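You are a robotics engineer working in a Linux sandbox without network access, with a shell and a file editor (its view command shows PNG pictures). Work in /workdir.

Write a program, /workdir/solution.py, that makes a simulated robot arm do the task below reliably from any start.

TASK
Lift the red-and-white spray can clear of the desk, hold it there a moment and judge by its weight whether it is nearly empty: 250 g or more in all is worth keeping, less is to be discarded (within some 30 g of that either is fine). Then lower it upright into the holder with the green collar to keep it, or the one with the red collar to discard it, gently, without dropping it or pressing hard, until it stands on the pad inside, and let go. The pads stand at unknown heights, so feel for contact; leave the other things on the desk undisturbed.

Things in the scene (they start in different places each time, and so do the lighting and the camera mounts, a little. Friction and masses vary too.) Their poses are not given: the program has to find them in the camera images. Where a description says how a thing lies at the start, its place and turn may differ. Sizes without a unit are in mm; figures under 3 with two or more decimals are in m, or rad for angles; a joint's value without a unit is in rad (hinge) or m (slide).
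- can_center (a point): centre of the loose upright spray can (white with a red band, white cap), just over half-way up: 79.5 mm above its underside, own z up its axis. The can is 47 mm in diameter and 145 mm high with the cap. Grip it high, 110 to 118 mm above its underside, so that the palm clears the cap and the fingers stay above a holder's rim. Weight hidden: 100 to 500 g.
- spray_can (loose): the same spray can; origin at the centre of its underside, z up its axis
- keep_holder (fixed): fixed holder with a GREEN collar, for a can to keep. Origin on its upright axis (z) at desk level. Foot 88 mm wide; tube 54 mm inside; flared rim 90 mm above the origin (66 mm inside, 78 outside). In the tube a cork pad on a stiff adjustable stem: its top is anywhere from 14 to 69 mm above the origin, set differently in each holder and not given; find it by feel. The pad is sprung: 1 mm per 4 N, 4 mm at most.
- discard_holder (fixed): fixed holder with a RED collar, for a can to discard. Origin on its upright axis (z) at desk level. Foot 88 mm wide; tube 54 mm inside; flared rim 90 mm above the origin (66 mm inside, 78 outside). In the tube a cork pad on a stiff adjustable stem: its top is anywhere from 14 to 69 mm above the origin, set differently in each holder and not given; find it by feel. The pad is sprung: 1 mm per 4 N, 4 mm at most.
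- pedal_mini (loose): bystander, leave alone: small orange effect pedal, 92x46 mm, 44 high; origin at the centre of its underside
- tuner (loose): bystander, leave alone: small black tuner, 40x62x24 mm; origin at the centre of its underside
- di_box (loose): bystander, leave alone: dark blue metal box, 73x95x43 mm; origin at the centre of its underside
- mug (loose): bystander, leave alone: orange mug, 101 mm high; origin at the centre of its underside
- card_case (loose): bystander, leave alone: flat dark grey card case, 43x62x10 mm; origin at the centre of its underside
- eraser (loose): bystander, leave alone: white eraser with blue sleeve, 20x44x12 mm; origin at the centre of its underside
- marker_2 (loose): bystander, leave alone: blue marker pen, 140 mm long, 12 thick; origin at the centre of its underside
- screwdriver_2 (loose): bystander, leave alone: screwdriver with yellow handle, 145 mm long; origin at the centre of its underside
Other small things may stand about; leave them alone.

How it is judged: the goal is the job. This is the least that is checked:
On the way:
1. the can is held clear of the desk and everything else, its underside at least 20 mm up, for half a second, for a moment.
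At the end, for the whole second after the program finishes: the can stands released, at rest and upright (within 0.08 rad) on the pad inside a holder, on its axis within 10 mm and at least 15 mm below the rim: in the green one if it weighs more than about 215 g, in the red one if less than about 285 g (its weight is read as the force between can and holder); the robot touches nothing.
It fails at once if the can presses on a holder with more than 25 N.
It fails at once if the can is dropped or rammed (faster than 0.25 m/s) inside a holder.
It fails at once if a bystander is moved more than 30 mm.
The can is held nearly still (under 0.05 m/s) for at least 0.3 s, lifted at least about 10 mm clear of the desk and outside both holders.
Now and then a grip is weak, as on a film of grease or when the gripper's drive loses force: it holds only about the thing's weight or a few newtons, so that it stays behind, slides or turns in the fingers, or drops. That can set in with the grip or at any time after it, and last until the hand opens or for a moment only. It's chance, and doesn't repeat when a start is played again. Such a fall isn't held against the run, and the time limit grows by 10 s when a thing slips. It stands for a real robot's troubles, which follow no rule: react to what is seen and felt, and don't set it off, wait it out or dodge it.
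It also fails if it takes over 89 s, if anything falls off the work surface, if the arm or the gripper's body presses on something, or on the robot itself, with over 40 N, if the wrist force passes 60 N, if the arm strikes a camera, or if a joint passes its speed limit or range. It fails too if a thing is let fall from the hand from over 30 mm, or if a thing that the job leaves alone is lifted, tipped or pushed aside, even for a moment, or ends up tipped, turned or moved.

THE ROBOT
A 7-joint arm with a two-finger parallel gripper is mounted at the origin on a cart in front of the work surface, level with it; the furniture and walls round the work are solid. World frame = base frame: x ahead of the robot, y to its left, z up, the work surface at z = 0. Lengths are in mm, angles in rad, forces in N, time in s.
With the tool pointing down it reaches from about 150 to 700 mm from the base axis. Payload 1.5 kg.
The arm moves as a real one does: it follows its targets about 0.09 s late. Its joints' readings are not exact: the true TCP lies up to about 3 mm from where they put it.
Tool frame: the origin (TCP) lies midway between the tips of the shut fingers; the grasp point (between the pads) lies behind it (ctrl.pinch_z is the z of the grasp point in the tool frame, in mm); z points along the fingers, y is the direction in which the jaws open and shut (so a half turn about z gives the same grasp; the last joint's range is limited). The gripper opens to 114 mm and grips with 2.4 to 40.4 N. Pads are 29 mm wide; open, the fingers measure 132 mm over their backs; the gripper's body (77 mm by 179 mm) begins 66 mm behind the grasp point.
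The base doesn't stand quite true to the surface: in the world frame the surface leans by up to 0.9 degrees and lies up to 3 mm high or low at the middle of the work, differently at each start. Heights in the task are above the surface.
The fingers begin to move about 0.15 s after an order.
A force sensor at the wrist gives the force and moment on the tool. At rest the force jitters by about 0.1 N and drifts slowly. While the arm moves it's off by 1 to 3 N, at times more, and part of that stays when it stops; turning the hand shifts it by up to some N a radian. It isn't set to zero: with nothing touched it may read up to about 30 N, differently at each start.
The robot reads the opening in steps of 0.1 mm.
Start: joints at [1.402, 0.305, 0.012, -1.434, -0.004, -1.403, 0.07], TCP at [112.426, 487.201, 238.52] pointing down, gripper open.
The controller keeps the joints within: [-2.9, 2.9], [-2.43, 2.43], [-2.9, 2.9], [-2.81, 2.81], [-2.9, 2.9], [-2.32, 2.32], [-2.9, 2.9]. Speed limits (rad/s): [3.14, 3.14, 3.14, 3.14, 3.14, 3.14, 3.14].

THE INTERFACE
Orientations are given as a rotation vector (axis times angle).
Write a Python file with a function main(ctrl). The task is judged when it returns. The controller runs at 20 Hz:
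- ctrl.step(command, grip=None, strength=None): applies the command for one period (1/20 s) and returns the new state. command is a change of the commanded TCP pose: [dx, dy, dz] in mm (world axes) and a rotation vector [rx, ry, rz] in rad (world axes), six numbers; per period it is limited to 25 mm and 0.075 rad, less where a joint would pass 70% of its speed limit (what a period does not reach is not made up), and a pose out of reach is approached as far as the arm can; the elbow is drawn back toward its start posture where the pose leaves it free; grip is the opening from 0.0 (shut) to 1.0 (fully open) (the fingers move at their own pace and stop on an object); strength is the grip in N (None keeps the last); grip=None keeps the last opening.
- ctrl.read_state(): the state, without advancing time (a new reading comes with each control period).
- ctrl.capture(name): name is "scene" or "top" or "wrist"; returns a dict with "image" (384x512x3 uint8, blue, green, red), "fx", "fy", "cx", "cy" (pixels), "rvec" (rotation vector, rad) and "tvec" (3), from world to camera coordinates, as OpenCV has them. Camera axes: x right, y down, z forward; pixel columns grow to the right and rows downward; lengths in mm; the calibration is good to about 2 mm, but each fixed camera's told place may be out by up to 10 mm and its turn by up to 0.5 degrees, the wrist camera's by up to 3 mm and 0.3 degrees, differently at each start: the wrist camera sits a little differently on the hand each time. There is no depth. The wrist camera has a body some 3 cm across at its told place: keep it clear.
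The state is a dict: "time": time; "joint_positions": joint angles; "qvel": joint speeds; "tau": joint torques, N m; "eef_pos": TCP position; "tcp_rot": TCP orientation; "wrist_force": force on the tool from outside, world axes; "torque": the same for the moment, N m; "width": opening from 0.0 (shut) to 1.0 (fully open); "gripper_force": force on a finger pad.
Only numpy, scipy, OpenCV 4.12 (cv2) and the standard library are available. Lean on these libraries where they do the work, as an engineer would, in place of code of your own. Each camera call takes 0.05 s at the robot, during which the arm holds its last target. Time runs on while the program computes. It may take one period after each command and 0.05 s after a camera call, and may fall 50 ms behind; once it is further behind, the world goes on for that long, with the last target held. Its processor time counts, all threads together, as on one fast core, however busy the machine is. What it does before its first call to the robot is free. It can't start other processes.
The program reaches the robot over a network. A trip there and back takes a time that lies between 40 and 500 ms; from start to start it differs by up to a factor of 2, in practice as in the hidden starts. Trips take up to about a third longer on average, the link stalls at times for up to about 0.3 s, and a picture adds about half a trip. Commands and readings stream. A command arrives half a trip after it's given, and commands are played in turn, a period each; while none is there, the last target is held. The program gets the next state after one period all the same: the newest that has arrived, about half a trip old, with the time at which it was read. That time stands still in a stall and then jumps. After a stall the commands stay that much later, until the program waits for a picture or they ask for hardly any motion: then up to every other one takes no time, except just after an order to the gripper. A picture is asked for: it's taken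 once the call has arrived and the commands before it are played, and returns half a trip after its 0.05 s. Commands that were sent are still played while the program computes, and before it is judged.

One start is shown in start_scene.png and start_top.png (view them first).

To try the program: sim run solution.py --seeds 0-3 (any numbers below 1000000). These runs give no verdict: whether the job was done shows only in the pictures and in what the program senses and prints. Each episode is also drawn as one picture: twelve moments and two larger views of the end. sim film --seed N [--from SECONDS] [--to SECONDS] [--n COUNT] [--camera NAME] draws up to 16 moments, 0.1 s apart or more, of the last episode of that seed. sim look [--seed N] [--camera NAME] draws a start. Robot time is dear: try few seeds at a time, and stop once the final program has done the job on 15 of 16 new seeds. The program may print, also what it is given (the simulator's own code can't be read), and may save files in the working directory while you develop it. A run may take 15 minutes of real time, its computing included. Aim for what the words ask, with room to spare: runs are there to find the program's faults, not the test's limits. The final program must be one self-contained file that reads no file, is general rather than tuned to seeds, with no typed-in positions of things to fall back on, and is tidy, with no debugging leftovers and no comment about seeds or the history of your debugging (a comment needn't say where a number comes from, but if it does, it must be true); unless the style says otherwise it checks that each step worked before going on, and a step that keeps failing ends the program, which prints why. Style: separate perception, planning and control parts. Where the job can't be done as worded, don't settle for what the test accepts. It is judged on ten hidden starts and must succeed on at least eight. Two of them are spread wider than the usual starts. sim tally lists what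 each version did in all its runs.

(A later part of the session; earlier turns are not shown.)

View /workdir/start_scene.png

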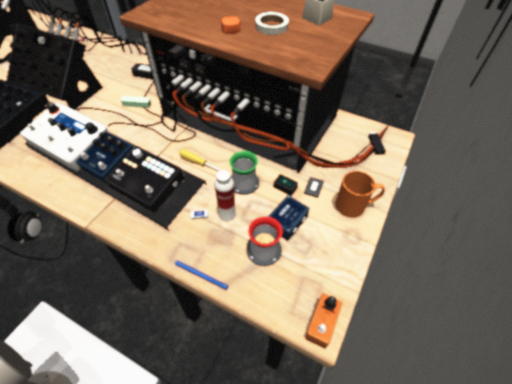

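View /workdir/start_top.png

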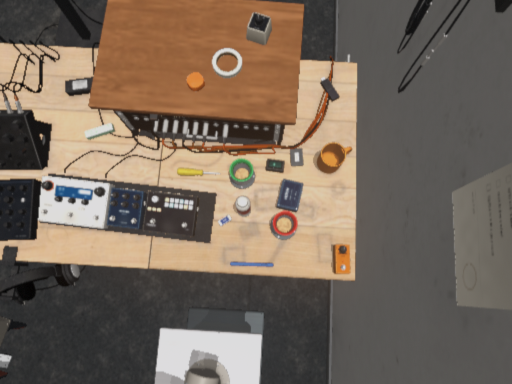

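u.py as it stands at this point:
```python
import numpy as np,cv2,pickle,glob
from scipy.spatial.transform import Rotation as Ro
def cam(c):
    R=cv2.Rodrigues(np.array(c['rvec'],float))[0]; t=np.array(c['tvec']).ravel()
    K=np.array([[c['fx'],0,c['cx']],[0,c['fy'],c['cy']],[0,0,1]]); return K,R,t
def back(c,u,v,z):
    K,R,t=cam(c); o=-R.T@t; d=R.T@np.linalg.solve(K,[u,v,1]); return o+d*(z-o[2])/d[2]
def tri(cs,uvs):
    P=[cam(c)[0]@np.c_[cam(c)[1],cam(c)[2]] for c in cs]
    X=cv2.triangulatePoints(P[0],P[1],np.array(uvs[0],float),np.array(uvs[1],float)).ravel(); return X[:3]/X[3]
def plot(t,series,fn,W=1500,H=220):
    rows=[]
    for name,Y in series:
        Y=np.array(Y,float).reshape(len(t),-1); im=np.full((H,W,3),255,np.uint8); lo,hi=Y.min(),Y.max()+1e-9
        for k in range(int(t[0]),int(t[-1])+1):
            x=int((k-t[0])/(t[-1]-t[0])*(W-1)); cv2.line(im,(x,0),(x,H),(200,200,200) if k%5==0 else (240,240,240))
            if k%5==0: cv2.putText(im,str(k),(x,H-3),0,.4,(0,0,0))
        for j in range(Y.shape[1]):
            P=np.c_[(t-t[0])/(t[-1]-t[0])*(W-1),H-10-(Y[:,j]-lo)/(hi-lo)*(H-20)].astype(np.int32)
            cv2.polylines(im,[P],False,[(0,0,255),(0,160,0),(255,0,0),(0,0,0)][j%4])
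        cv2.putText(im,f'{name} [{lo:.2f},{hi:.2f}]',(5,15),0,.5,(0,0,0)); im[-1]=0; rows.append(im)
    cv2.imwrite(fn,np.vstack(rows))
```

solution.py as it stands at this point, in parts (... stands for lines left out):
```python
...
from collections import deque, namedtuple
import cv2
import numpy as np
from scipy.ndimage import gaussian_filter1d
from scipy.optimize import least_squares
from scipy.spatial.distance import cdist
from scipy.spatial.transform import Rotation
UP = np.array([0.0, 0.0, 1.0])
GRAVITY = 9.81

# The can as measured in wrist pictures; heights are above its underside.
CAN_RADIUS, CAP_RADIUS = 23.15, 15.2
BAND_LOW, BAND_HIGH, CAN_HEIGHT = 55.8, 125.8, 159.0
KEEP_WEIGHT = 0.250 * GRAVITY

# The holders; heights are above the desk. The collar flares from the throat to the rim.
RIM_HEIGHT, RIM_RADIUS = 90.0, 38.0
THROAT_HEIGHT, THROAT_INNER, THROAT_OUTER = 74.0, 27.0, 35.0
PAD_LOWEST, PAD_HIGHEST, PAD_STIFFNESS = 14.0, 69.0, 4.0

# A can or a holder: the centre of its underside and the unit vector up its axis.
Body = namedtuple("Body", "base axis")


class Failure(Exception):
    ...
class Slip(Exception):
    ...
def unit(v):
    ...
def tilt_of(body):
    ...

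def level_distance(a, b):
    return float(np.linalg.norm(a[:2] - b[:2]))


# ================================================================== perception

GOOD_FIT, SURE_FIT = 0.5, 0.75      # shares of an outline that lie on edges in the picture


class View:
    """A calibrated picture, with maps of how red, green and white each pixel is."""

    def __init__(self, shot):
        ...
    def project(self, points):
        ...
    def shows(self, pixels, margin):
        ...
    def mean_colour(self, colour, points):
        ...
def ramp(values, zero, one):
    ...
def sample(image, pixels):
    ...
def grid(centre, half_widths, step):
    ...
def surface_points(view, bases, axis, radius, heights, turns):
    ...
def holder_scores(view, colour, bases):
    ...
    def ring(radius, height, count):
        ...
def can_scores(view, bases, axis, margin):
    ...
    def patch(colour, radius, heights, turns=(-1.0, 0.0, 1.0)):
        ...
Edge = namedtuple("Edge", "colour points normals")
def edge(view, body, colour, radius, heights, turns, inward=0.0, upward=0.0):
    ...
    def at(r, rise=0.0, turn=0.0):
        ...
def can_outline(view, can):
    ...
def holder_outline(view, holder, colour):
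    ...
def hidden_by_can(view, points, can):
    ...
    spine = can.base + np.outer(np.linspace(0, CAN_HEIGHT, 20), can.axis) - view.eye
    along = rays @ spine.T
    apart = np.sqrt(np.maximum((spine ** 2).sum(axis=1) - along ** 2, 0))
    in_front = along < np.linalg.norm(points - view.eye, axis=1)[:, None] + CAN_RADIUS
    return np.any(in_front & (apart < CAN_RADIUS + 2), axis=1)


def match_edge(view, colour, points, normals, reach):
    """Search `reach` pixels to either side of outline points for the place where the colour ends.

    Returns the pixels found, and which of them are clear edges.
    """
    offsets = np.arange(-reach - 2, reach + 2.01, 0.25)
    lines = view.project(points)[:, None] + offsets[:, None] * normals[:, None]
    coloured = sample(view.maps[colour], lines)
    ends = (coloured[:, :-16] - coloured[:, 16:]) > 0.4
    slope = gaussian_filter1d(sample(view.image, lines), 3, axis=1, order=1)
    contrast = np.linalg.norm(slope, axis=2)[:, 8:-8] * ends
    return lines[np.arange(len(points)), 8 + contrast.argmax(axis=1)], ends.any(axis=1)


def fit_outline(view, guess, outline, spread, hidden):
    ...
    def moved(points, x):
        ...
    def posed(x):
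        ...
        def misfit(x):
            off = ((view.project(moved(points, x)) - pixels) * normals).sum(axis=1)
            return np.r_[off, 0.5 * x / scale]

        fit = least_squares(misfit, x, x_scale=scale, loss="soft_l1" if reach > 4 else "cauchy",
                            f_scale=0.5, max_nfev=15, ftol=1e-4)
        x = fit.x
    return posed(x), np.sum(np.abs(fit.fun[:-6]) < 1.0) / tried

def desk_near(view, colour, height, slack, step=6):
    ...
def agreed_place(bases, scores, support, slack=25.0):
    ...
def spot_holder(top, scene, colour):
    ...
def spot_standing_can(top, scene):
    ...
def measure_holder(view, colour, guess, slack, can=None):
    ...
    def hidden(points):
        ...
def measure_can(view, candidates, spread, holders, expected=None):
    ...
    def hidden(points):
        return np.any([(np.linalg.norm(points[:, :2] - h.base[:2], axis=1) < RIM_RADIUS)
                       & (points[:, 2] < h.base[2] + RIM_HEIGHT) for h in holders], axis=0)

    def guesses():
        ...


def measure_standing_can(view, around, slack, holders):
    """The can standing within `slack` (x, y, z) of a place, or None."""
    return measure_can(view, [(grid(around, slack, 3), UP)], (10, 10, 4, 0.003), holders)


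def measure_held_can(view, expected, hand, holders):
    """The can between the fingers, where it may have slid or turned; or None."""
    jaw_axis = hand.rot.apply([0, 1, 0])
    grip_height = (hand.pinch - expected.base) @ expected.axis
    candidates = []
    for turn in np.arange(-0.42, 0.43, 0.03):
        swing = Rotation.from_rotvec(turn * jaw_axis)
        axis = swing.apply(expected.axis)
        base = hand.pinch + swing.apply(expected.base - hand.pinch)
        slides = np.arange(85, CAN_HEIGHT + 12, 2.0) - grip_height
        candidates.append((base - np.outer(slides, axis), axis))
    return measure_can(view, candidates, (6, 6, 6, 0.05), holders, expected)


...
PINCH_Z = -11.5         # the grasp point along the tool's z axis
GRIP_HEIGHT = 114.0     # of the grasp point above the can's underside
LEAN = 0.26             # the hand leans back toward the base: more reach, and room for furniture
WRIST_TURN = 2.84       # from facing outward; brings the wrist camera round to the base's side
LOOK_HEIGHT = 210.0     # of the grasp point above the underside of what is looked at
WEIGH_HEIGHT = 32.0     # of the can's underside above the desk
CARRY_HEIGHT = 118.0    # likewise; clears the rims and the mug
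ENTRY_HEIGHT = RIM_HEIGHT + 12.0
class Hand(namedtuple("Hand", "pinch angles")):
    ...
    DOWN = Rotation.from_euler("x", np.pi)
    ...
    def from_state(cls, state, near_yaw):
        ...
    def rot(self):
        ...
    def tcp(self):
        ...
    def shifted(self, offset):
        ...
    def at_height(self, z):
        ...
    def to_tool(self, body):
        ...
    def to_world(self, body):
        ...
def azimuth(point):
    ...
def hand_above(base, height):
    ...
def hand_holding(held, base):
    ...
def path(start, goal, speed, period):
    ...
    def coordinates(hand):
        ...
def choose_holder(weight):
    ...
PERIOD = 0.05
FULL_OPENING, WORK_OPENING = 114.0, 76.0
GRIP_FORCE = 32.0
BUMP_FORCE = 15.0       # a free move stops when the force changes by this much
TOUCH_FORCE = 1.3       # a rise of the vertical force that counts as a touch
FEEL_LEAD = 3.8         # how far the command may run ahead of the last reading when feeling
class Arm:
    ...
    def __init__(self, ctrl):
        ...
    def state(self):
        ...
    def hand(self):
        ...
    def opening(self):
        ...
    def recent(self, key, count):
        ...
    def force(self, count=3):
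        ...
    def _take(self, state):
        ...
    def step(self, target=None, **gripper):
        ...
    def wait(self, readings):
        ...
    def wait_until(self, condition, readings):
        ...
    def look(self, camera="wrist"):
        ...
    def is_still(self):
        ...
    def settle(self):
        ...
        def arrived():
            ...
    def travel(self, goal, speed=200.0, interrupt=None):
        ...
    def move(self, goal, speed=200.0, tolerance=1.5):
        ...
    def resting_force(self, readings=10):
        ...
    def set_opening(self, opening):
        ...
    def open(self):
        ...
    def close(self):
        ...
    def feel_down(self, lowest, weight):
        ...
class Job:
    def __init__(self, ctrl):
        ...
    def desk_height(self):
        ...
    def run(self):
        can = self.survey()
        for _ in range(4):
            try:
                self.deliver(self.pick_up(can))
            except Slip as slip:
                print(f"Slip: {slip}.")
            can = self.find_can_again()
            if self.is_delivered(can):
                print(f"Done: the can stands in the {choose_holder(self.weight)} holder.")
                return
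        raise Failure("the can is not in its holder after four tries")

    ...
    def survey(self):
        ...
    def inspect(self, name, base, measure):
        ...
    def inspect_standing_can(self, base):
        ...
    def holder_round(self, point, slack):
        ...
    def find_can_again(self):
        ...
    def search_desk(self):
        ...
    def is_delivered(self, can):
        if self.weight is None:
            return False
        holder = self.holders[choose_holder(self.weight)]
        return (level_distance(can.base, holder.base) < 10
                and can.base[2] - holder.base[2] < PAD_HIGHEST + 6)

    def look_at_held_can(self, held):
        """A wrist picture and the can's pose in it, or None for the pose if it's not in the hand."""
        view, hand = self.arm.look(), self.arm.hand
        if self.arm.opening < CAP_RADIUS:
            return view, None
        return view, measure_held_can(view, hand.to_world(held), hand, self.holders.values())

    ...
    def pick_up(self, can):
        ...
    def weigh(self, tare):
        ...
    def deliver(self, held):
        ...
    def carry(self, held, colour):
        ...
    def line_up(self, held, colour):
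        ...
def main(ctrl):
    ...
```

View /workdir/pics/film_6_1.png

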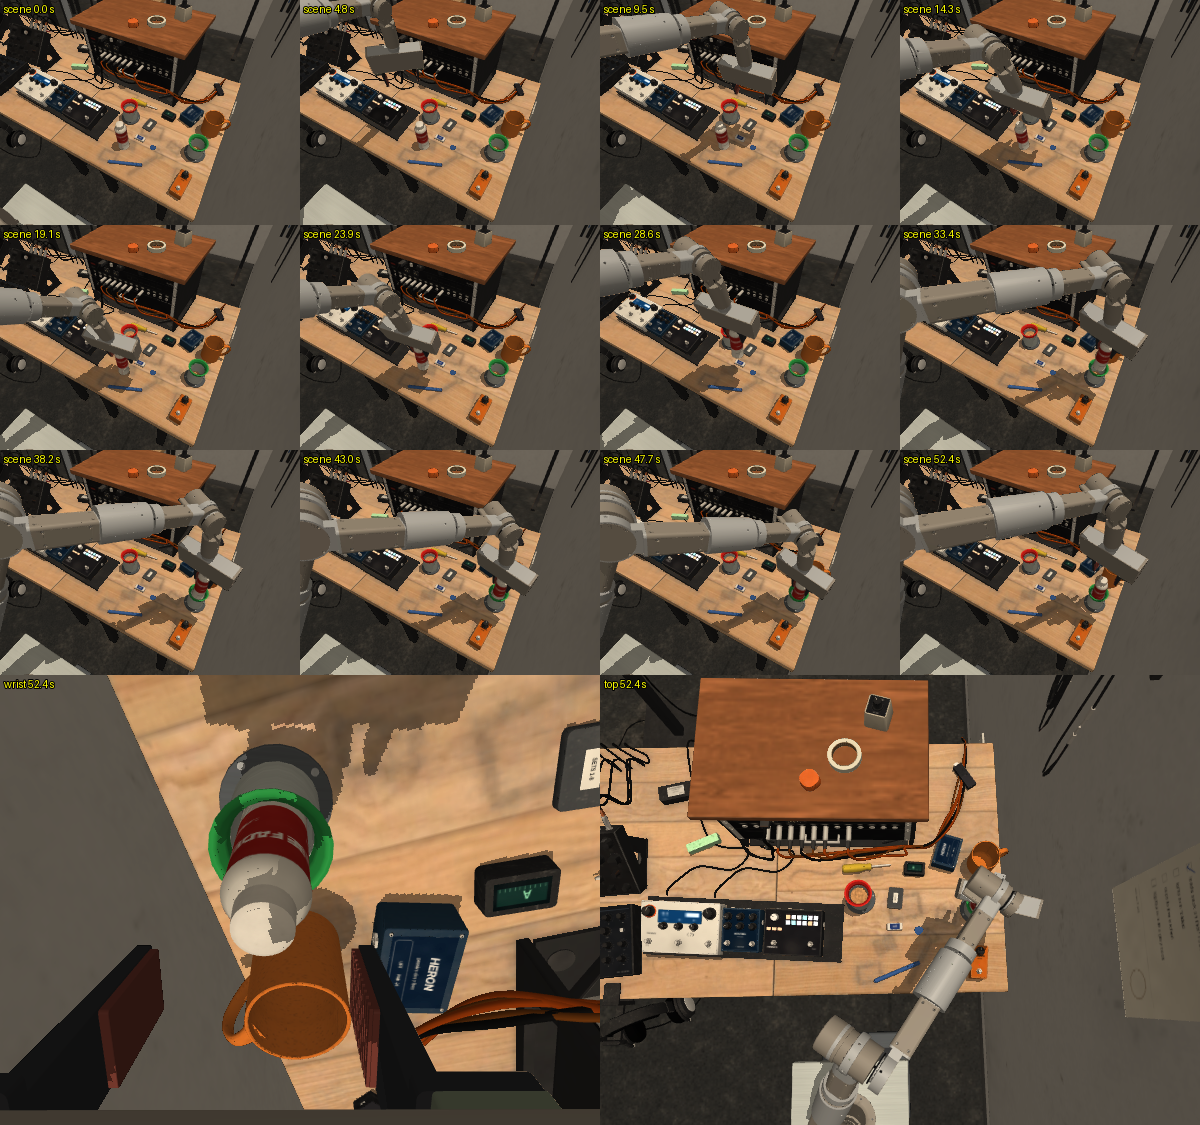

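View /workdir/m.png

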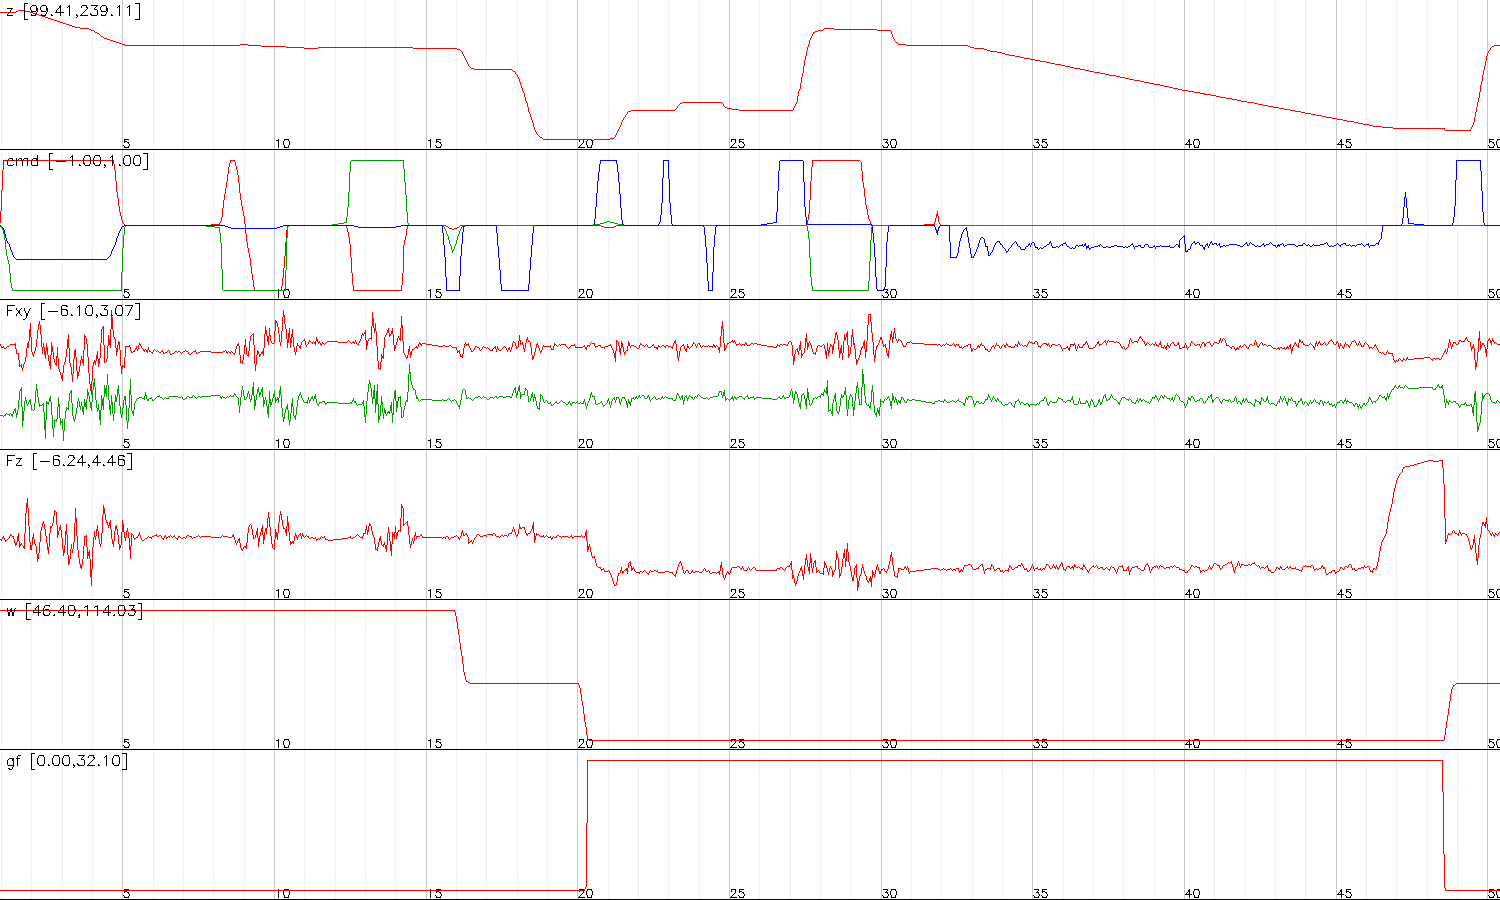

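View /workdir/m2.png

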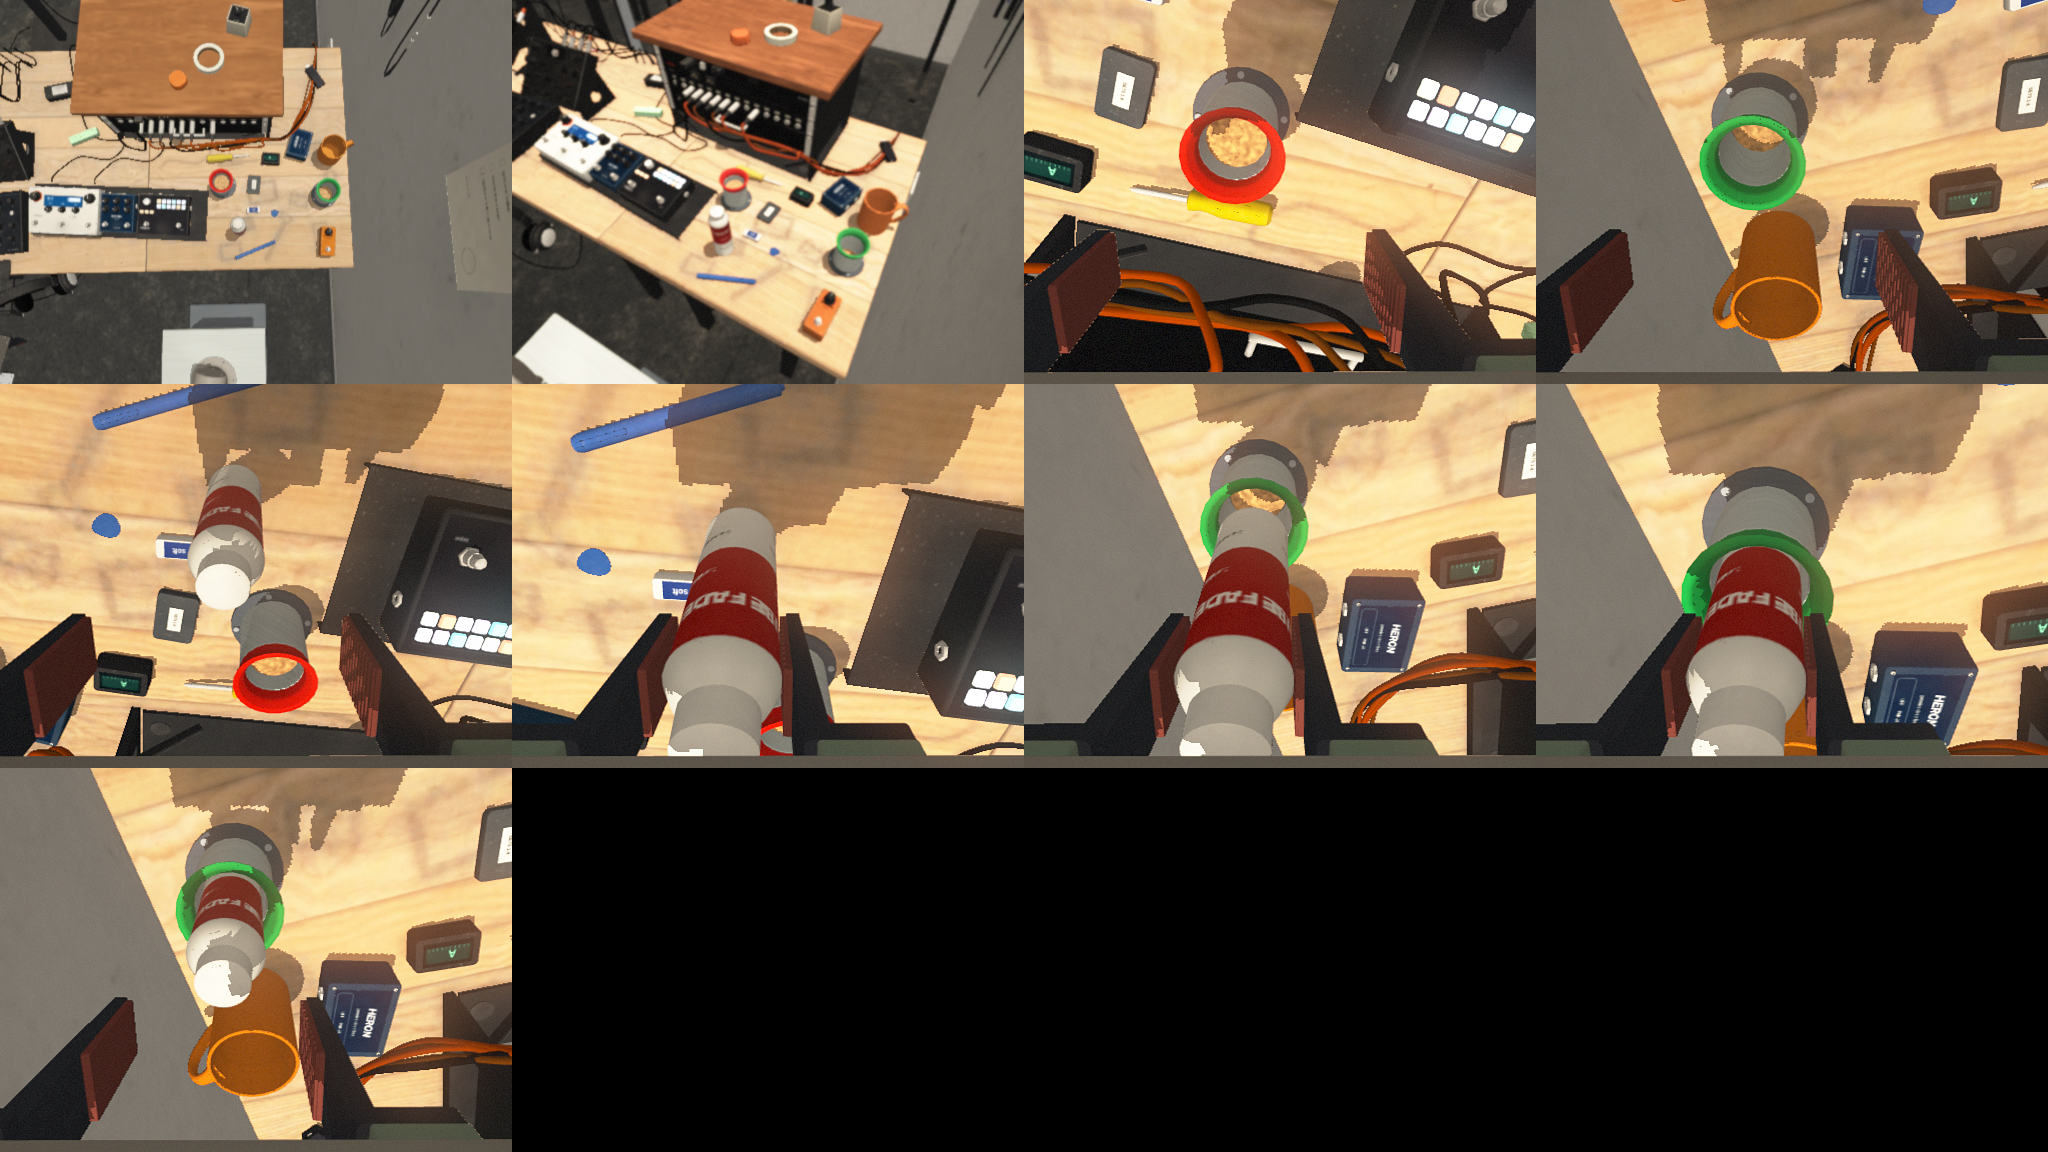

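```bash
cd /workdir; cat > shape3.py <<'E'
from u import *
import solution as S
from solution import *
np.set_printoptions(precision=2,suppress=True,linewidth=200)
D=[pickle.load(open(f'd/r_{n}.pkl','rb'))[1] for n in (2189322,2189192,2189135)]
for caps in D:
  T,Sc=View(caps[0]),View(caps[1]);H={c:spot_holder(T,Sc,c) for c in('green','red')};can=spot_standing_can(T,Sc)
  order=sorted(H,key=lambda c:-azimuth(H[c].base))
  def rep(v,edges):
    o=[]
    for col,p,n in edges:
      m=v.shows(v.project(p),5)
      if not m.any(): o.append('-');continue
      px,ok=match_edge(v,col,p[m],n[m],3);r=((px-v.project(p[m]))*n[m]).sum(1)[ok]
      o.append(f'{ok.sum()}/{m.sum()} {np.median(r):+.2f}({np.median(abs(r-np.median(r))):.2f})' if ok.any() else 'none')
    print('   ',o)
  for c,col in zip(caps[2:4],order):
    v=View(c);H[col]=measure_holder(v,col,H[col],36);print(col,H[col].base);rep(v,holder_outline(v,H[col],col))
  v=View(caps[4]);k=measure_standing_can(v,can.base,(36,36,0),H.values());print('can',k);rep(v,can_outline(v,k))
  v=View(caps[5]);h=Hand.from_state(caps[5]['s'],-3);k=measure_held_can(v,Body(k.base+33*UP,UP),h,H.values());print('held',k);rep(v,can_outline(v,k))
E
python3 shape3.py
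```

```text
red [610.36 -31.92  -1.01]
    ['39/39 +0.25(0.25)', '25/25 -2.00(0.50)', '29/29 +0.50(0.25)']
green [ 574.23 -368.92   -1.47]
    ['39/39 +0.25(0.25)', '25/25 -1.50(1.25)', '29/29 +1.00(0.25)']
can Body(base=array([467.6 , -86.42,  -2.65]), axis=array([0.01, 0.01, 1.  ]))
    ['20/20 +0.00(0.00)', '17/20 +0.00(0.00)', '21/28 +0.00(0.25)', '8/16 +0.00(0.75)', '10/10 +0.12(0.13)', '7/10 +0.00(0.00)']
held Body(base=array([467.07, -87.62,  30.46]), axis=array([ 0.02, -0.  ,  1.  ]))
    ['20/20 +0.12(0.12)', '20/20 +0.00(0.38)', '18/28 +0.00(0.00)', '12/16 -0.25(0.37)', '10/10 -0.25(0.13)', '1/1 -0.50(0.00)']
green [548.17 -65.96  -1.8 ]
    ['41/41 +0.00(0.25)', '23/23 +0.00(1.25)', '29/29 +0.25(0.25)']
red [ 496.01 -312.18   -4.55]
    ['41/41 +0.00(0.00)', '23/23 -0.75(1.25)', '29/29 +0.50(0.25)']
can Body(base=array([ 503.9 , -197.42,   -6.84]), axis=array([-0.  , -0.01,  1.  ]))
    ['20/20 -0.25(0.00)', '18/20 -0.12(0.12)', '22/28 +0.00(0.00)', '11/16 +0.00(0.25)', '10/10 +0.25(0.13)', '10/10 +0.00(0.12)']
held Body(base=array([ 502.91, -197.54,   26.93]), axis=array([ 0., -0.,  1.]))
    ['20/20 +0.00(0.00)', '20/20 +0.00(0.25)', '21/28 +0.00(0.25)', '12/16 +0.00(0.25)', '10/10 -0.13(0.25)', '3/3 -0.25(0.25)']
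red [ 469.32 -161.17   -4.78]
    ['41/41 +0.00(0.25)', '23/23 -0.50(0.75)', '29/29 +0.25(0.25)']
green [ 667.38 -249.91   -2.99]
    ['41/41 +0.25(0.25)', '23/23 -0.25(0.75)', '29/29 +0.25(0.25)']
can Body(base=array([522.99, -55.82,  -7.96]), axis=array([-0.02, -0.  ,  1.  ]))
    ['20/20 -0.25(0.00)', '18/20 -0.25(0.25)', '22/28 -0.25(0.12)', '10/16 +0.25(0.37)', '10/10 +0.25(0.00)', '10/10 +0.00(0.25)']
held Body(base=array([522.02, -55.29,  25.85]), axis=array([-0.01, -0.  ,  1.  ]))
    ['20/20 +0.00(0.00)', '20/20 -0.12(0.38)', '19/28 -0.25(0.25)', '12/16 +0.12(0.37)', '10/10 +0.00(0.12)', '1/5 +0.00(0.00)']
```

```bash
cd /workdir; cat > shape4.py <<'E'
exec(open('shape2.py').read().split("def can(")[0])
import solution as S
D=[pickle.load(open(f'd/r_{n}.pkl','rb'))[1] for n in (2189322,2189192,2189135)]
I=[(c1[0],[639,-98,2]),(c2[0],[639,-98,2]),(c2[1],[638,-98,2]),(c2[3],[639,-98,3]),(D[0][2],[610.4,-32,-1]),(D[0][3],[574.2,-369,-1.5]),(D[0][4],[610.4,-32,-1]),(D[1][2],[548.2,-66,-2]),(D[1][3],[496,-312,-4.5]),(D[2][2],[469.3,-161.2,-4.8]),(D[2][3],[667.4,-250,-3])]
V=[View(c) for c,_ in I]
for i,v in enumerate(V): v.i=i
def ar(v,b,r,h,t):
    f,s=across(UP,v.eye-b);T=-np.sin(t)[:,None]*f+np.cos(t)[:,None]*s
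    P=b+h*UP+r*(np.cos(t)[:,None]*f+np.sin(t)[:,None]*s);px=v.project(P);d=unit(v.project(P+T*.1)-px);return px,np.c_[d[:,1],-d[:,0]]
def hol(v,x):
    b=x[6+3*v.i:9+3*v.i];L=np.linspace
    return [ar(v,b,x[0],x[5],L(1.3,5,30)),ar(v,b,x[1],x[2],L(1.8,4.5,20)),ar(v,b,x[3],x[4],L(-.6,.6,12)),ar(v,b,44,0,L(-1,1,16))]
import scipy.optimize
ls=least_squares
least_squares=lambda f,x,**k: ls(lambda x:np.r_[f(x),(x[5]-89.5)*20],x,max_nfev=10,**k)
im=run(V,hol,np.r_[38,27,74,34,74,89.5,np.ravel([b for _,b in I])],'')
cv2.imwrite('m.png',im[100:500,380*3:380*8])
E
python3 shape4.py
```

View /workdir/m.png

```text
[  38.24   27.64   71.27   33.79   72.65   89.5   640.    -98.21    1.82  639.43  -98.64    1.68  638.65  -98.45    1.35  639.17  -97.89    4.3   610.77  -31.91   -1.39  574.07 -368.9    -1.16
  611.75  -31.64   -1.3   548.45  -65.92   -1.93  496.35 -312.3    -4.77  471.35 -161.42   -7.74  669.15 -250.06   -5.42] 0.23793924851784098
```

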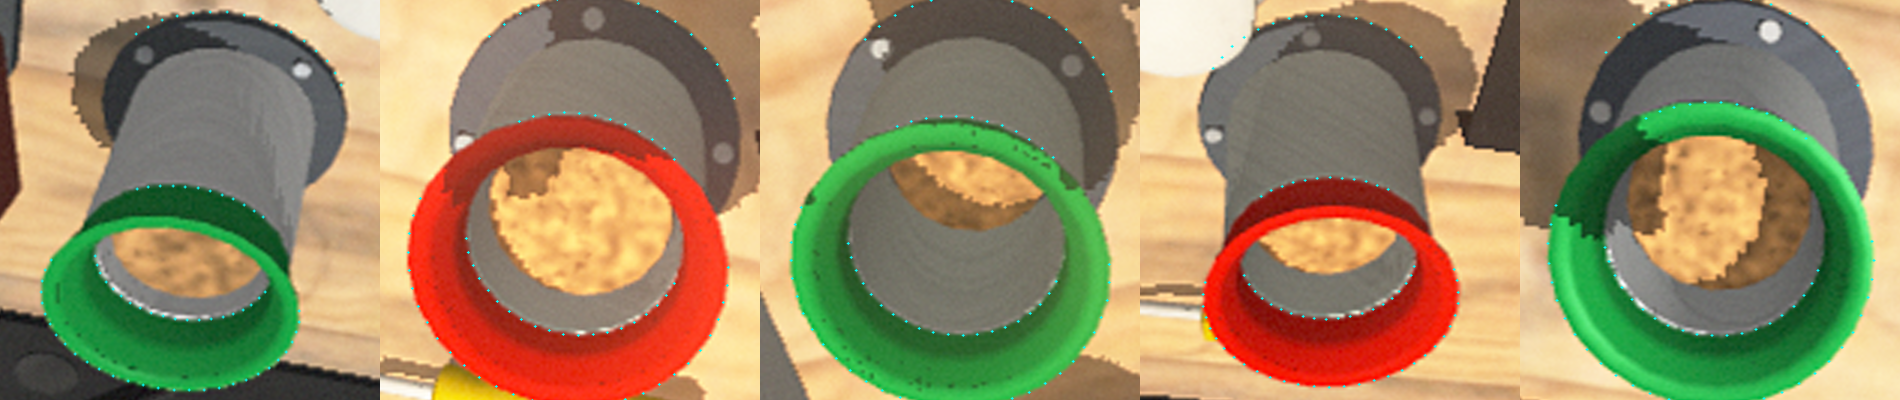

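```bash
cd /workdir; python3 - <<'E'
s=open('solution.py').read()
def sub(a,b):
    global s
    assert a in s,a
    s=s.replace(a,b)
sub("90.0, 38.0","90.0, 38.2");sub("74.0, 27.0, 35.0","72.5, 27.5, 33.7")
sub('''            return np.r_[off, 0.5 * x / scale]

        fit = least_squares(misfit, x, x_scale=scale, loss="soft_l1" if reach > 4 else "cauchy",
                            f_scale=0.5, max_nfev=15, ftol=1e-4)
        x = fit.x
    return posed(x), np.sum(np.abs(fit.fun[:-6]) < 1.0) / tried
''','''            return np.r_[np.arcsinh(off * 6 / reach), x / scale]    # outliers count for little

        fit = least_squares(misfit, x, x_scale=scale, max_nfev=15, ftol=1e-3)
        x = fit.x
    return posed(x), np.sum(np.abs(fit.fun[:-6]) < np.arcsinh(6 / reach)) / tried
''')
sub('''def match_edge(''','''def hidden_in_holder(view, points, holder):
    """Which points lie inside a holder and can't be seen through its mouth."""
    points, eye = points - holder.base, view.eye - holder.base
    hidden = np.zeros(len(points), bool)
    for height, radius in ((THROAT_HEIGHT, THROAT_INNER), (RIM_HEIGHT, RIM_RADIUS - 5)):
        share = (height - points[:, 2:]) / (eye[2] - points[:, 2:])
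        crossing = points + share * (eye - points)
        hidden |= (points[:, 2] < height) & (np.linalg.norm(crossing[:, :2], axis=1) > radius)
    return hidden & (np.linalg.norm(points[:, :2], axis=1) < RIM_RADIUS)


def match_edge(''')
sub('''        return np.any([(np.linalg.norm(points[:, :2] - h.base[:2], axis=1) < RIM_RADIUS)
                       & (points[:, 2] < h.base[2] + RIM_HEIGHT) for h in holders], axis=0)
''','''        return np.any([hidden_in_holder(view, points, holder) for holder in holders], axis=0)
''')
sub("GOOD_FIT, SURE_FIT = 0.5, 0.75","GOOD_FIT, SURE_FIT = 0.5, 0.68")
sub('''def measure_held_can(view, expected, hand, holders):
    """The can between the fingers, where it may have slid or turned; or None."""''','''def measure_held_can(view, expected, hand, holders, play):
    """The can between the fingers, where it may have slid, or turned by up to `play`; or None."""''')
sub("np.arange(-0.42, 0.43, 0.03)","np.arange(-play, play + 0.01, 0.03)")
sub("(6, 6, 6, 0.05)","(6, 6, 6, play / 8)")
sub("def look_at_held_can(self, held):","def look_at_held_can(self, held, play=0.42):")
sub("hand, self.holders.values())\n","hand, self.holders.values(), play)\n")
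sub('''self.weight)
            _, seen = self.look_at_held_can(held)''','''self.weight)
            _, seen = self.look_at_held_can(held, play=0.03)''')
sub("(10, 10, 4, 0.003)","(10, 10, 4, 0.006)")
open('solution.py','w').write(s)
E
cat > t3.py <<'E'
from u import *
import solution as S,time,sys
from solution import *
np.set_printoptions(precision=2,suppress=True,linewidth=200)
f=S.fit_outline
def g(*a):
    t=time.time();x=f(*a);print(f'   {x[0].base} tilt {tilt_of(x[0]):.3f} share {x[1]:.2f} t {time.time()-t:.3f}');return x
S.fit_outline=g
for n in sys.argv[1:]:
  caps=pickle.load(open(f'd/r_{n}.pkl','rb'))[1];print(n)
  T,Sc=View(caps[0]),View(caps[1]);H={c:spot_holder(T,Sc,c) for c in('green','red')};can=spot_standing_can(T,Sc)
  for c,col in zip(caps[2:4],sorted(H,key=lambda c:-azimuth(H[c].base))): H[col]=measure_holder(View(c),col,H[col],36)
  k=measure_standing_can(View(caps[4]),can.base,(36,36,0),H.values());k=Body(k.base+33*UP,UP);held=None
  for i,c in enumerate(caps[5:8]):
    h=Hand.from_state(c['s'],-3);k=measure_held_can(View(c),h.to_world(held) if held else k,h,H.values(),.42 if i<2 else .03);held=h.to_tool(k);print('held',held.base)
    if i==1: col=min(H,key=lambda c:level_distance(H[c].base,k.base));measure_holder(View(c),col,H[col],0,k)
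  measure_standing_can(View(caps[8]),H[col].base+41.5*UP,(3,3,33),H.values())
E
python3 t3.py 2189322 2189192 2189135
```

```text
2189322
   [611.28 -31.93  -2.63] tilt 0.000 share 0.94 t 0.023
   [ 574.56 -369.11   -2.42] tilt 0.000 share 0.89 t 0.020
   [467.6  -86.45  -2.61] tilt 0.011 share 0.73 t 0.029
   [467.11 -87.58  30.48] tilt 0.016 share 0.74 t 0.030
held [ 28.85  -1.56 108.26]
   [ 574.08 -368.79  100.68] tilt 0.013 share 0.72 t 0.029
held [ 28.94  -1.57 107.97]
   [ 574.02 -368.85   -1.97] tilt 0.000 share 0.83 t 0.020
   [ 574.39 -369.22   11.64] tilt 0.016 share 0.68 t 0.023
   [ 574.4  -369.22   11.61] tilt 0.016 share 0.68 t 0.029
   [ 574.31 -369.26    9.33] tilt 0.031 share 0.69 t 0.035
held [ 30.44  -1.59 109.14]
   [ 575.   -369.84   11.3 ] tilt 0.012 share 0.76 t 0.026
2189192
   [548.2  -65.95  -2.16] tilt 0.000 share 0.90 t 0.016
   [ 496.4  -312.33   -5.48] tilt 0.000 share 0.90 t 0.020
   [ 503.9  -197.45   -6.71] tilt 0.011 share 0.85 t 0.025
   [ 502.88 -197.54   26.98] tilt 0.005 share 0.80 t 0.024
held [ 29.75   0.85 108.24]
   [548.25 -65.19 100.19] tilt 0.005 share 0.76 t 0.024
held [ 29.5    1.51 108.28]
   [548.73 -65.9   -2.61] tilt 0.000 share 0.83 t 0.018
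   [548.92 -66.27  44.92] tilt 0.007 share 0.71 t 0.024
held [ 30.35   1.25 107.26]
   [549.43 -66.42  45.01] tilt 0.011 share 0.75 t 0.024
2189135
   [ 469.19 -161.16   -4.88] tilt 0.000 share 0.91 t 0.024
   [ 667.3  -249.85   -3.11] tilt 0.000 share 0.90 t 0.019
   [522.96 -55.8   -7.89] tilt 0.017 share 0.85 t 0.025
   [522.03 -55.29  25.78] tilt 0.012 share 0.76 t 0.025
held [ 29.7    0.34 108.35]
   [ 667.47 -249.77   98.29] tilt 0.011 share 0.74 t 0.024
held [ 29.73   0.28 108.66]
   [ 667.22 -249.96   -3.3 ] tilt 0.000 share 0.85 t 0.017
   [ 667.52 -250.32   13.59] tilt 0.011 share 0.68 t 0.022
   [ 667.5  -250.32   13.69] tilt 0.012 share 0.70 t 0.025
held [ 30.27   0.28 107.36]
   [ 668.05 -250.95   13.47] tilt 0.020 share 0.79 t 0.016
```

```bash
cd /workdir; sed -i 's/0.5, 0.68 /0.5, 0.65 /' solution.py; cat solution.py wrap.txt > dev.py; sim run dev.py --seeds 110,116,117,120,123,126,135,138 | grep -v "drawn"
```

```text
seed 110: ran (48.84 s)
  peaks (forces smoothed over 0.04 s; joint_speed as a share of its limit): {'wrist_N': 5.86, 'joint_speed': 0.26}
  printed:
      7.7   fit_outline [531.   -65.14  -1.74] tilt 0.000 share 0.95 moved [ 3.    0.86 -1.74]
     11.5   fit_outline [ 636.11 -259.54   -1.14] tilt 0.000 share 0.92 moved [ 2.11  0.46 -1.14]
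     15.0   fit_outline [ 402.94 -355.26   -6.83] tilt 0.011 share 0.84 moved [ 0.94 -1.26 -5.38]
     18.3   resting_force [-3.33 -0.14 -0.67]
     21.6   resting_force [-3.4  -0.37 -0.75]
     24.8   resting_force [-3.21 -0.03 -4.26]
     24.8   fit_outline [ 402.92 -354.57   27.05] tilt 0.008 share 0.80 moved [-0.03  0.72  1.77]
     24.8 The can weighs 362 g.
     29.7   fit_outline [ 636.17 -259.83  100.17] tilt 0.006 share 0.77 moved [ 0.07 -0.43 -0.44]
     29.7   fit_outline [ 635.37 -259.43   -0.64] tilt 0.000 share 0.87 moved [-0.74  0.11  0.5 ]
     32.0   resting_force [-3.61  0.08 -4.38]
     43.6   feel_down True z=147.0 w=46.4
     43.6   fit_outline [ 635.52 -259.2    34.88] tilt 0.005 share 0.72 moved [-0.74  0.43  0.6 ]
     46.8   fit_outline [ 635.87 -259.53   34.43] tilt 0.015 share 0.72 moved [ 0.5  -0.1   2.57]
     46.8 Done: the can stands in the green holder.
    d/r_2191350.pkl j7max 2.8482912796035667
seed 116: ran (51.94 s, 0.05 s of it while the program computed)
  peaks (forces smoothed over 0.04 s; joint_speed as a share of its limit): {'wrist_N': 7.13, 'joint_speed': 0.25}
  printed:
      7.2   fit_outline [661.81  14.28  -1.06] tilt 0.000 share 0.92 moved [ 1.81  0.28 -1.06]
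     11.5   fit_outline [ 571.73 -303.83   -2.62] tilt 0.000 share 0.95 moved [ 1.73  0.17 -2.62]
     14.6   fit_outline [426.75 -58.33  -4.72] tilt 0.003 share 0.85 moved [-2.25 -1.33 -2.88]
     17.0   resting_force [ 0.31  1.78 -2.28]
     19.3   resting_force [ 0.18  1.65 -2.21]
     22.4   resting_force [ 0.38  1.86 -4.48]
     24.0   resting_force [ 0.21  1.53 -4.67]
     25.7   resting_force [ 0.15  1.76 -4.3 ]
     25.7   fit_outline [426.66 -58.59  28.41] tilt 0.009 share 0.74 moved [-0.09 -0.2   1.13]
     25.7 The can weighs 228 g.
     31.0   fit_outline [ 571.33 -303.66   99.07] tilt 0.008 share 0.69 moved [-0.22  0.12  0.78]
     31.0   fit_outline [ 571.45 -303.68   -2.37] tilt 0.000 share 0.81 moved [-0.28  0.15  0.24]
     32.1   resting_force [ 0.25  1.84 -4.43]
     46.9   feel_down True z=138.0 w=46.4
     46.9   fit_outline [ 571.06 -303.75   27.81] tilt 0.006 share 0.57 moved [-1.36  0.2   1.6 ]
     46.9   fit_outline [ 571.59 -303.96   24.31] tilt 0.019 share 0.51 moved [ 2.45 -0.63 -2.62]
     49.9   fit_outline [ 571.57 -303.8    26.81] tilt 0.006 share 0.61 moved [ 3.12 -0.12 -9.32]
     49.9 Done: the can stands in the red holder.
    d/r_2191406.pkl j7max 2.8263474232826047
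seed 117: ran (44.16 s, 0.05 s of it while the program computed)
  peaks (forces smoothed over 0.04 s; joint_speed as a share of its limit): {'wrist_N': 5.91, 'joint_speed': 0.25}
  printed:
      7.5   fit_outline [605.73 -77.75  -4.58] tilt 0.000 share 0.90 moved [ 3.73  0.25 -4.58]
     10.6   fit_outline [ 474.03 -208.27   -5.78] tilt 0.000 share 0.94 moved [ 4.03 -0.27 -5.78]
     13.8   fit_outline [ 501.42 -371.72   -9.92] tilt 0.009 share 0.87 moved [ 0.42  0.28 -4.74]
     17.2   resting_force [-3.01  3.84 -3.09]
     20.5   resting_force [-3.12  3.9  -3.21]
     23.6   resting_force [-3.19  3.84 -7.37]
     23.6   fit_outline [ 500.42 -371.61   24.24] tilt 0.009 share 0.77 moved [-0.56  0.52  1.99]
     23.6 The can weighs 430 g.
     28.6   fit_outline [605.77 -77.89  97.44] tilt 0.009 share 0.77 moved [ 0.03 -0.13  0.06]
     28.6   fit_outline [605.66 -77.76  -4.25] tilt 0.000 share 0.85 moved [-0.07 -0.01  0.33]
     29.5   resting_force [-3.56  4.25 -7.26]
     39.3   feel_down True z=149.3 w=46.4
     39.3   fit_outline [605.57 -77.56  38.1 ] tilt 0.013 share 0.67 moved [-1.09  0.09  0.84]
     42.3   fit_outline [606.2  -77.7   37.83] tilt 0.011 share 0.74 moved [-2.47  0.06  3.58]
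     42.3 Done: the can stands in the green holder.
    d/r_2191261.pkl j7max 2.834870906330921
seed 120: ran (46.09 s, 0.11 s of it while the program computed)
  peaks (forces smoothed over 0.04 s; joint_speed as a share of its limit): {'wrist_N': 5.91, 'joint_speed': 0.26}
  printed:
      7.8   fit_outline [ 534.63 -126.19   -6.25] tilt 0.000 share 0.91 moved [ 2.63 -0.19 -6.25]
     10.2   fit_outline [ 665.24 -185.87   -7.19] tilt 0.000 share 0.87 moved [ 3.24  0.13 -7.19]
     13.1   fit_outline [ 460.85 -294.8    -6.49] tilt 0.013 share 0.84 moved [-1.15 -0.8   0.23]
     16.7   resting_force [-2.1   0.2  -1.36]
     19.9   resting_force [-1.97  0.19 -1.55]
     23.0   resting_force [-2.14  0.06 -4.15]
     24.5   resting_force [-2.13 -0.01 -3.95]
     26.4   resting_force [-2.04  0.31 -3.87]
     26.4   fit_outline [ 460.9  -294.99   26.56] tilt 0.015 share 0.77 moved [ 0.13 -0.23  1.32]
     26.4 The can weighs 258 g.
     30.8   fit_outline [ 534.45 -126.     96.34] tilt 0.012 share 0.76 moved [-0.19  0.04  0.75]
     30.8   fit_outline [ 535.1  -126.06   -6.08] tilt 0.000 share 0.80 moved [0.47 0.13 0.17]
     31.8   resting_force [-2.41  0.01 -4.11]
     41.1   feel_down True z=153.0 w=46.4
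     41.1   fit_outline [ 535.07 -126.37   41.6 ] tilt 0.015 share 0.65 moved [-1.04 -0.17  0.64]
     41.1   fit_outline [ 534.63 -126.34   44.86] tilt 0.001 share 0.59 moved [-4.75 -0.37  0.87]
     41.1   fit_outline [ 535.06 -126.33   41.65] tilt 0.015 share 0.65 moved [-1.03 -0.14  1.71]
     41.1   fit_outline [ 535.15 -126.44   39.78] tilt 0.026 share 0.66 moved [ 2.29 -0.   -4.2 ]
     44.1   fit_outline [ 535.64 -126.34   41.08] tilt 0.009 share 0.76 moved [ 0.54 -0.28 -3.34]
     44.1 Done: the can stands in the green holder.
    d/r_2191330.pkl j7max 2.828611532702477
seed 123: ran (40.52 s)
  peaks (forces smoothed over 0.04 s; joint_speed as a share of its limit): {'wrist_N': 6.88, 'joint_speed': 0.22}
  printed:
      7.3   fit_outline [ 650.05 -137.15    0.42] tilt 0.000 share 0.92 moved [0.05 0.85 0.42]
     10.9   fit_outline [ 461.7  -216.86    1.15] tilt 0.000 share 0.88 moved [-4.3  -0.86  1.15]
     13.3   fit_outline [ 526.74 -116.51   -0.94] tilt 0.007 share 0.72 moved [-1.26  0.49 -1.73]
     15.9   resting_force [-9.07 -2.6  -3.48]
     19.2   resting_force [-8.99 -2.6  -3.5 ]
     22.4   resting_force [-9.11 -2.66 -6.86]
     22.4   fit_outline [ 526.36 -115.81   32.3 ] tilt 0.014 share 0.84 moved [-0.4   0.68  1.19]
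     22.4 The can weighs 343 g.
     26.7   fit_outline [ 461.59 -217.04  103.82] tilt 0.011 share 0.78 moved [-0.13 -0.1   0.7 ]
     26.7   fit_outline [ 461.63 -216.85    1.25] tilt 0.000 share 0.89 moved [-0.08  0.01  0.1 ]
     27.8   resting_force [-8.94 -2.55 -6.75]
     35.4   feel_down True z=173.4 w=46.4
     35.4   fit_outline [ 461.6  -216.88   61.79] tilt 0.016 share 0.67 moved [-1.09  0.15  0.65]
     38.5   fit_outline [ 461.96 -217.23   61.51] tilt 0.006 share 0.79 moved [ 0.33 -0.38 -2.24]
     38.5 Done: the can stands in the green holder.
    d/r_2191958.pkl j7max 2.7892959544989506
seed 126: ran (50.71 s, 0.06 s of it while the program computed)
  peaks (forces smoothed over 0.04 s; joint_speed as a share of its limit): {'wrist_N': 4.51, 'joint_speed': 0.25}
  printed:
      7.6   fit_outline [637.33 -41.03  -4.32] tilt 0.000 share 0.91 moved [ 3.33  0.97 -4.32]
     12.2   fit_outline [ 581.43 -360.89   -0.5 ] tilt 0.000 share 0.90 moved [ 1.43  1.11 -0.5 ]
     16.1   fit_outline [ 473.56 -154.75   -5.62] tilt 0.012 share 0.79 moved [-0.44 -1.75 -3.21]
     18.7   resting_force [-3.85 -4.45  2.08]
     22.1   resting_force [-3.73 -4.44  2.06]
     25.6   resting_force [-3.61 -4.62  0.01]
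     27.2   resting_force [-3.86 -4.58 -0.02]
     29.1   resting_force [-3.62 -4.61  0.22]
     29.1   fit_outline [ 472.98 -154.97   28.68] tilt 0.005 share 0.82 moved [-0.54 -0.23  2.52]
     29.1 The can weighs 204 g.
     34.0   fit_outline [ 581.56 -360.83  100.98] tilt 0.006 share 0.79 moved [ 0.14 -0.04 -0.3 ]
     34.0   fit_outline [ 581.61 -360.83   -0.63] tilt 0.000 share 0.83 moved [ 0.18  0.06 -0.12]
     35.3   resting_force [-3.66 -4.42 -0.12]
     45.3   feel_down True z=164.0 w=46.4
     45.3   fit_outline [ 581.63 -360.96   53.73] tilt 0.004 share 0.59 moved [ 0.8  -0.4   1.88]
     45.3   fit_outline [ 581.03 -360.59   57.7 ] tilt 0.014 share 0.53 moved [-3.03  0.81  5.03]
     45.3   fit_outline [ 581.61 -360.95   53.78] tilt 0.004 share 0.57 moved [ 0.75 -0.37 -2.86]
     45.3   fit_outline [ 582.04 -361.33   50.37] tilt 0.020 share 0.56 moved [ 4.5  -1.6  -0.34]
     48.5   fit_outline [ 581.98 -361.33   53.57] tilt 0.011 share 0.61 moved [ 0.37 -0.49 -2.31]
     48.5 Done: the can stands in the red holder.
    d/r_2192201.pkl j7max 2.7914212002697423
seed 135: ran (48.68 s, 0.05 s of it while the program computed)
  peaks (forces smoothed over 0.04 s; joint_speed as a share of its limit): {'wrist_N': 5.76, 'joint_speed': 0.28}
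  printed:
      7.6   fit_outline [489.98 -63.43  -7.96] tilt 0.000 share 0.94 moved [ 3.98 -1.43 -7.96]
     11.0   fit_outline [ 604.47 -177.59   -6.19] tilt 0.000 share 0.89 moved [ 4.47 -1.59 -6.19]
     14.6   fit_outline [ 437.27 -359.     -5.4 ] tilt 0.019 share 0.84 moved [-3.73  1.    1.67]
     17.9   resting_force [-6.15 -1.62 -6.03]
     21.2   resting_force [-6.09 -1.52 -5.75]
     24.4   resting_force [-6.2  -1.68 -8.41]
     25.8   resting_force [-6.19 -1.85 -8.15]
     27.7   resting_force [-6.16 -1.58 -8.1 ]
     27.7   fit_outline [ 436.7  -358.38   28.38] tilt 0.004 share 0.75 moved [-0.51  0.59  2.02]
     27.7 The can weighs 238 g.
     32.4   fit_outline [ 604.46 -177.48   95.63] tilt 0.004 share 0.74 moved [-0.    0.02 -0.01]
     32.4   fit_outline [ 604.35 -177.38   -5.88] tilt 0.000 share 0.85 moved [-0.12  0.21  0.31]
     33.5   resting_force [-5.92 -1.93 -8.15]
     43.6   feel_down True z=147.9 w=46.4
     43.6   fit_outline [ 603.54 -177.23   38.98] tilt 0.003 share 0.52 moved [-1.77  0.25  3.18]
     43.6   fit_outline [ 604.7  -177.84   32.89] tilt 0.025 share 0.44 moved [ 2.71 -0.31 -4.08]
     43.6   fit_outline [ 603.59 -177.23   38.84] tilt 0.002 share 0.52 moved [-1.72  0.24  3.94]
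     46.6   fit_outline [ 604.87 -177.58   36.34] tilt 0.017 share 0.55 moved [-2.48 -3.19  0.72]
     46.6 Done: the can stands in the red holder.
    d/r_2192171.pkl j7max 2.8413901075327535
seed 138: ran (53.29 s, 0.07 s of it while the program computed)
  peaks (forces smoothed over 0.04 s; joint_speed as a share of its limit): {'wrist_N': 5.71, 'joint_speed': 0.25}
  printed:
      8.2   fit_outline [ 540.56 -119.88   -4.98] tilt 0.000 share 0.95 moved [ 2.56  0.12 -4.98]
     11.6   fit_outline [ 597.82 -362.37   -3.78] tilt 0.000 share 0.92 moved [ 1.82 -0.37 -3.78]
     14.7   fit_outline [ 548.21 -281.5    -6.54] tilt 0.012 share 0.83 moved [-0.79  0.5  -2.16]
     17.5   resting_force [-0.9  -1.81 -5.32]
     21.2   resting_force [-0.64 -1.91 -5.19]
     25.0   resting_force [-0.9  -1.93 -7.31]
     26.5   resting_force [-0.79 -1.8  -7.17]
     28.6   resting_force [-0.82 -1.83 -7.06]
     28.6   fit_outline [ 547.46 -283.88   27.21] tilt 0.006 share 0.77 moved [-0.8  -2.39  1.83]
     28.6 The can weighs 197 g.
     32.6   fit_outline [ 597.72 -362.41   98.2 ] tilt 0.006 share 0.76 moved [-0.08 -0.11  0.19]
     32.6   fit_outline [ 598.15 -362.47   -3.79] tilt 0.000 share 0.83 moved [ 0.33 -0.1  -0.  ]
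     33.9   resting_force [-0.76 -1.9  -7.01]
     47.5   feel_down True z=139.3 w=46.4
     47.5   fit_outline [ 597.85 -362.47   29.36] tilt 0.004 share 0.53 moved [-1.17  0.37  2.11]
     47.5   fit_outline [ 597.94 -362.59   28.96] tilt 0.005 share 0.55 moved [-1.08  0.25  4.67]
     47.5   fit_outline [ 598.78 -362.84   24.21] tilt 0.025 share 0.49 moved [ 2.98 -0.8  -4.14]
     47.5   fit_outline [ 597.08 -361.89   33.9 ] tilt 0.018 share 0.51 moved [-5.08  1.72  1.58]
     51.1   fit_outline [ 598.64 -363.19   27.17] tilt 0.013 share 0.61 moved [-2.5  -0.71  4.46]
     51.1 Done: the can stands in the red holder.
    d/r_2192276.pkl j7max 2.8086910883850367
8 run
```

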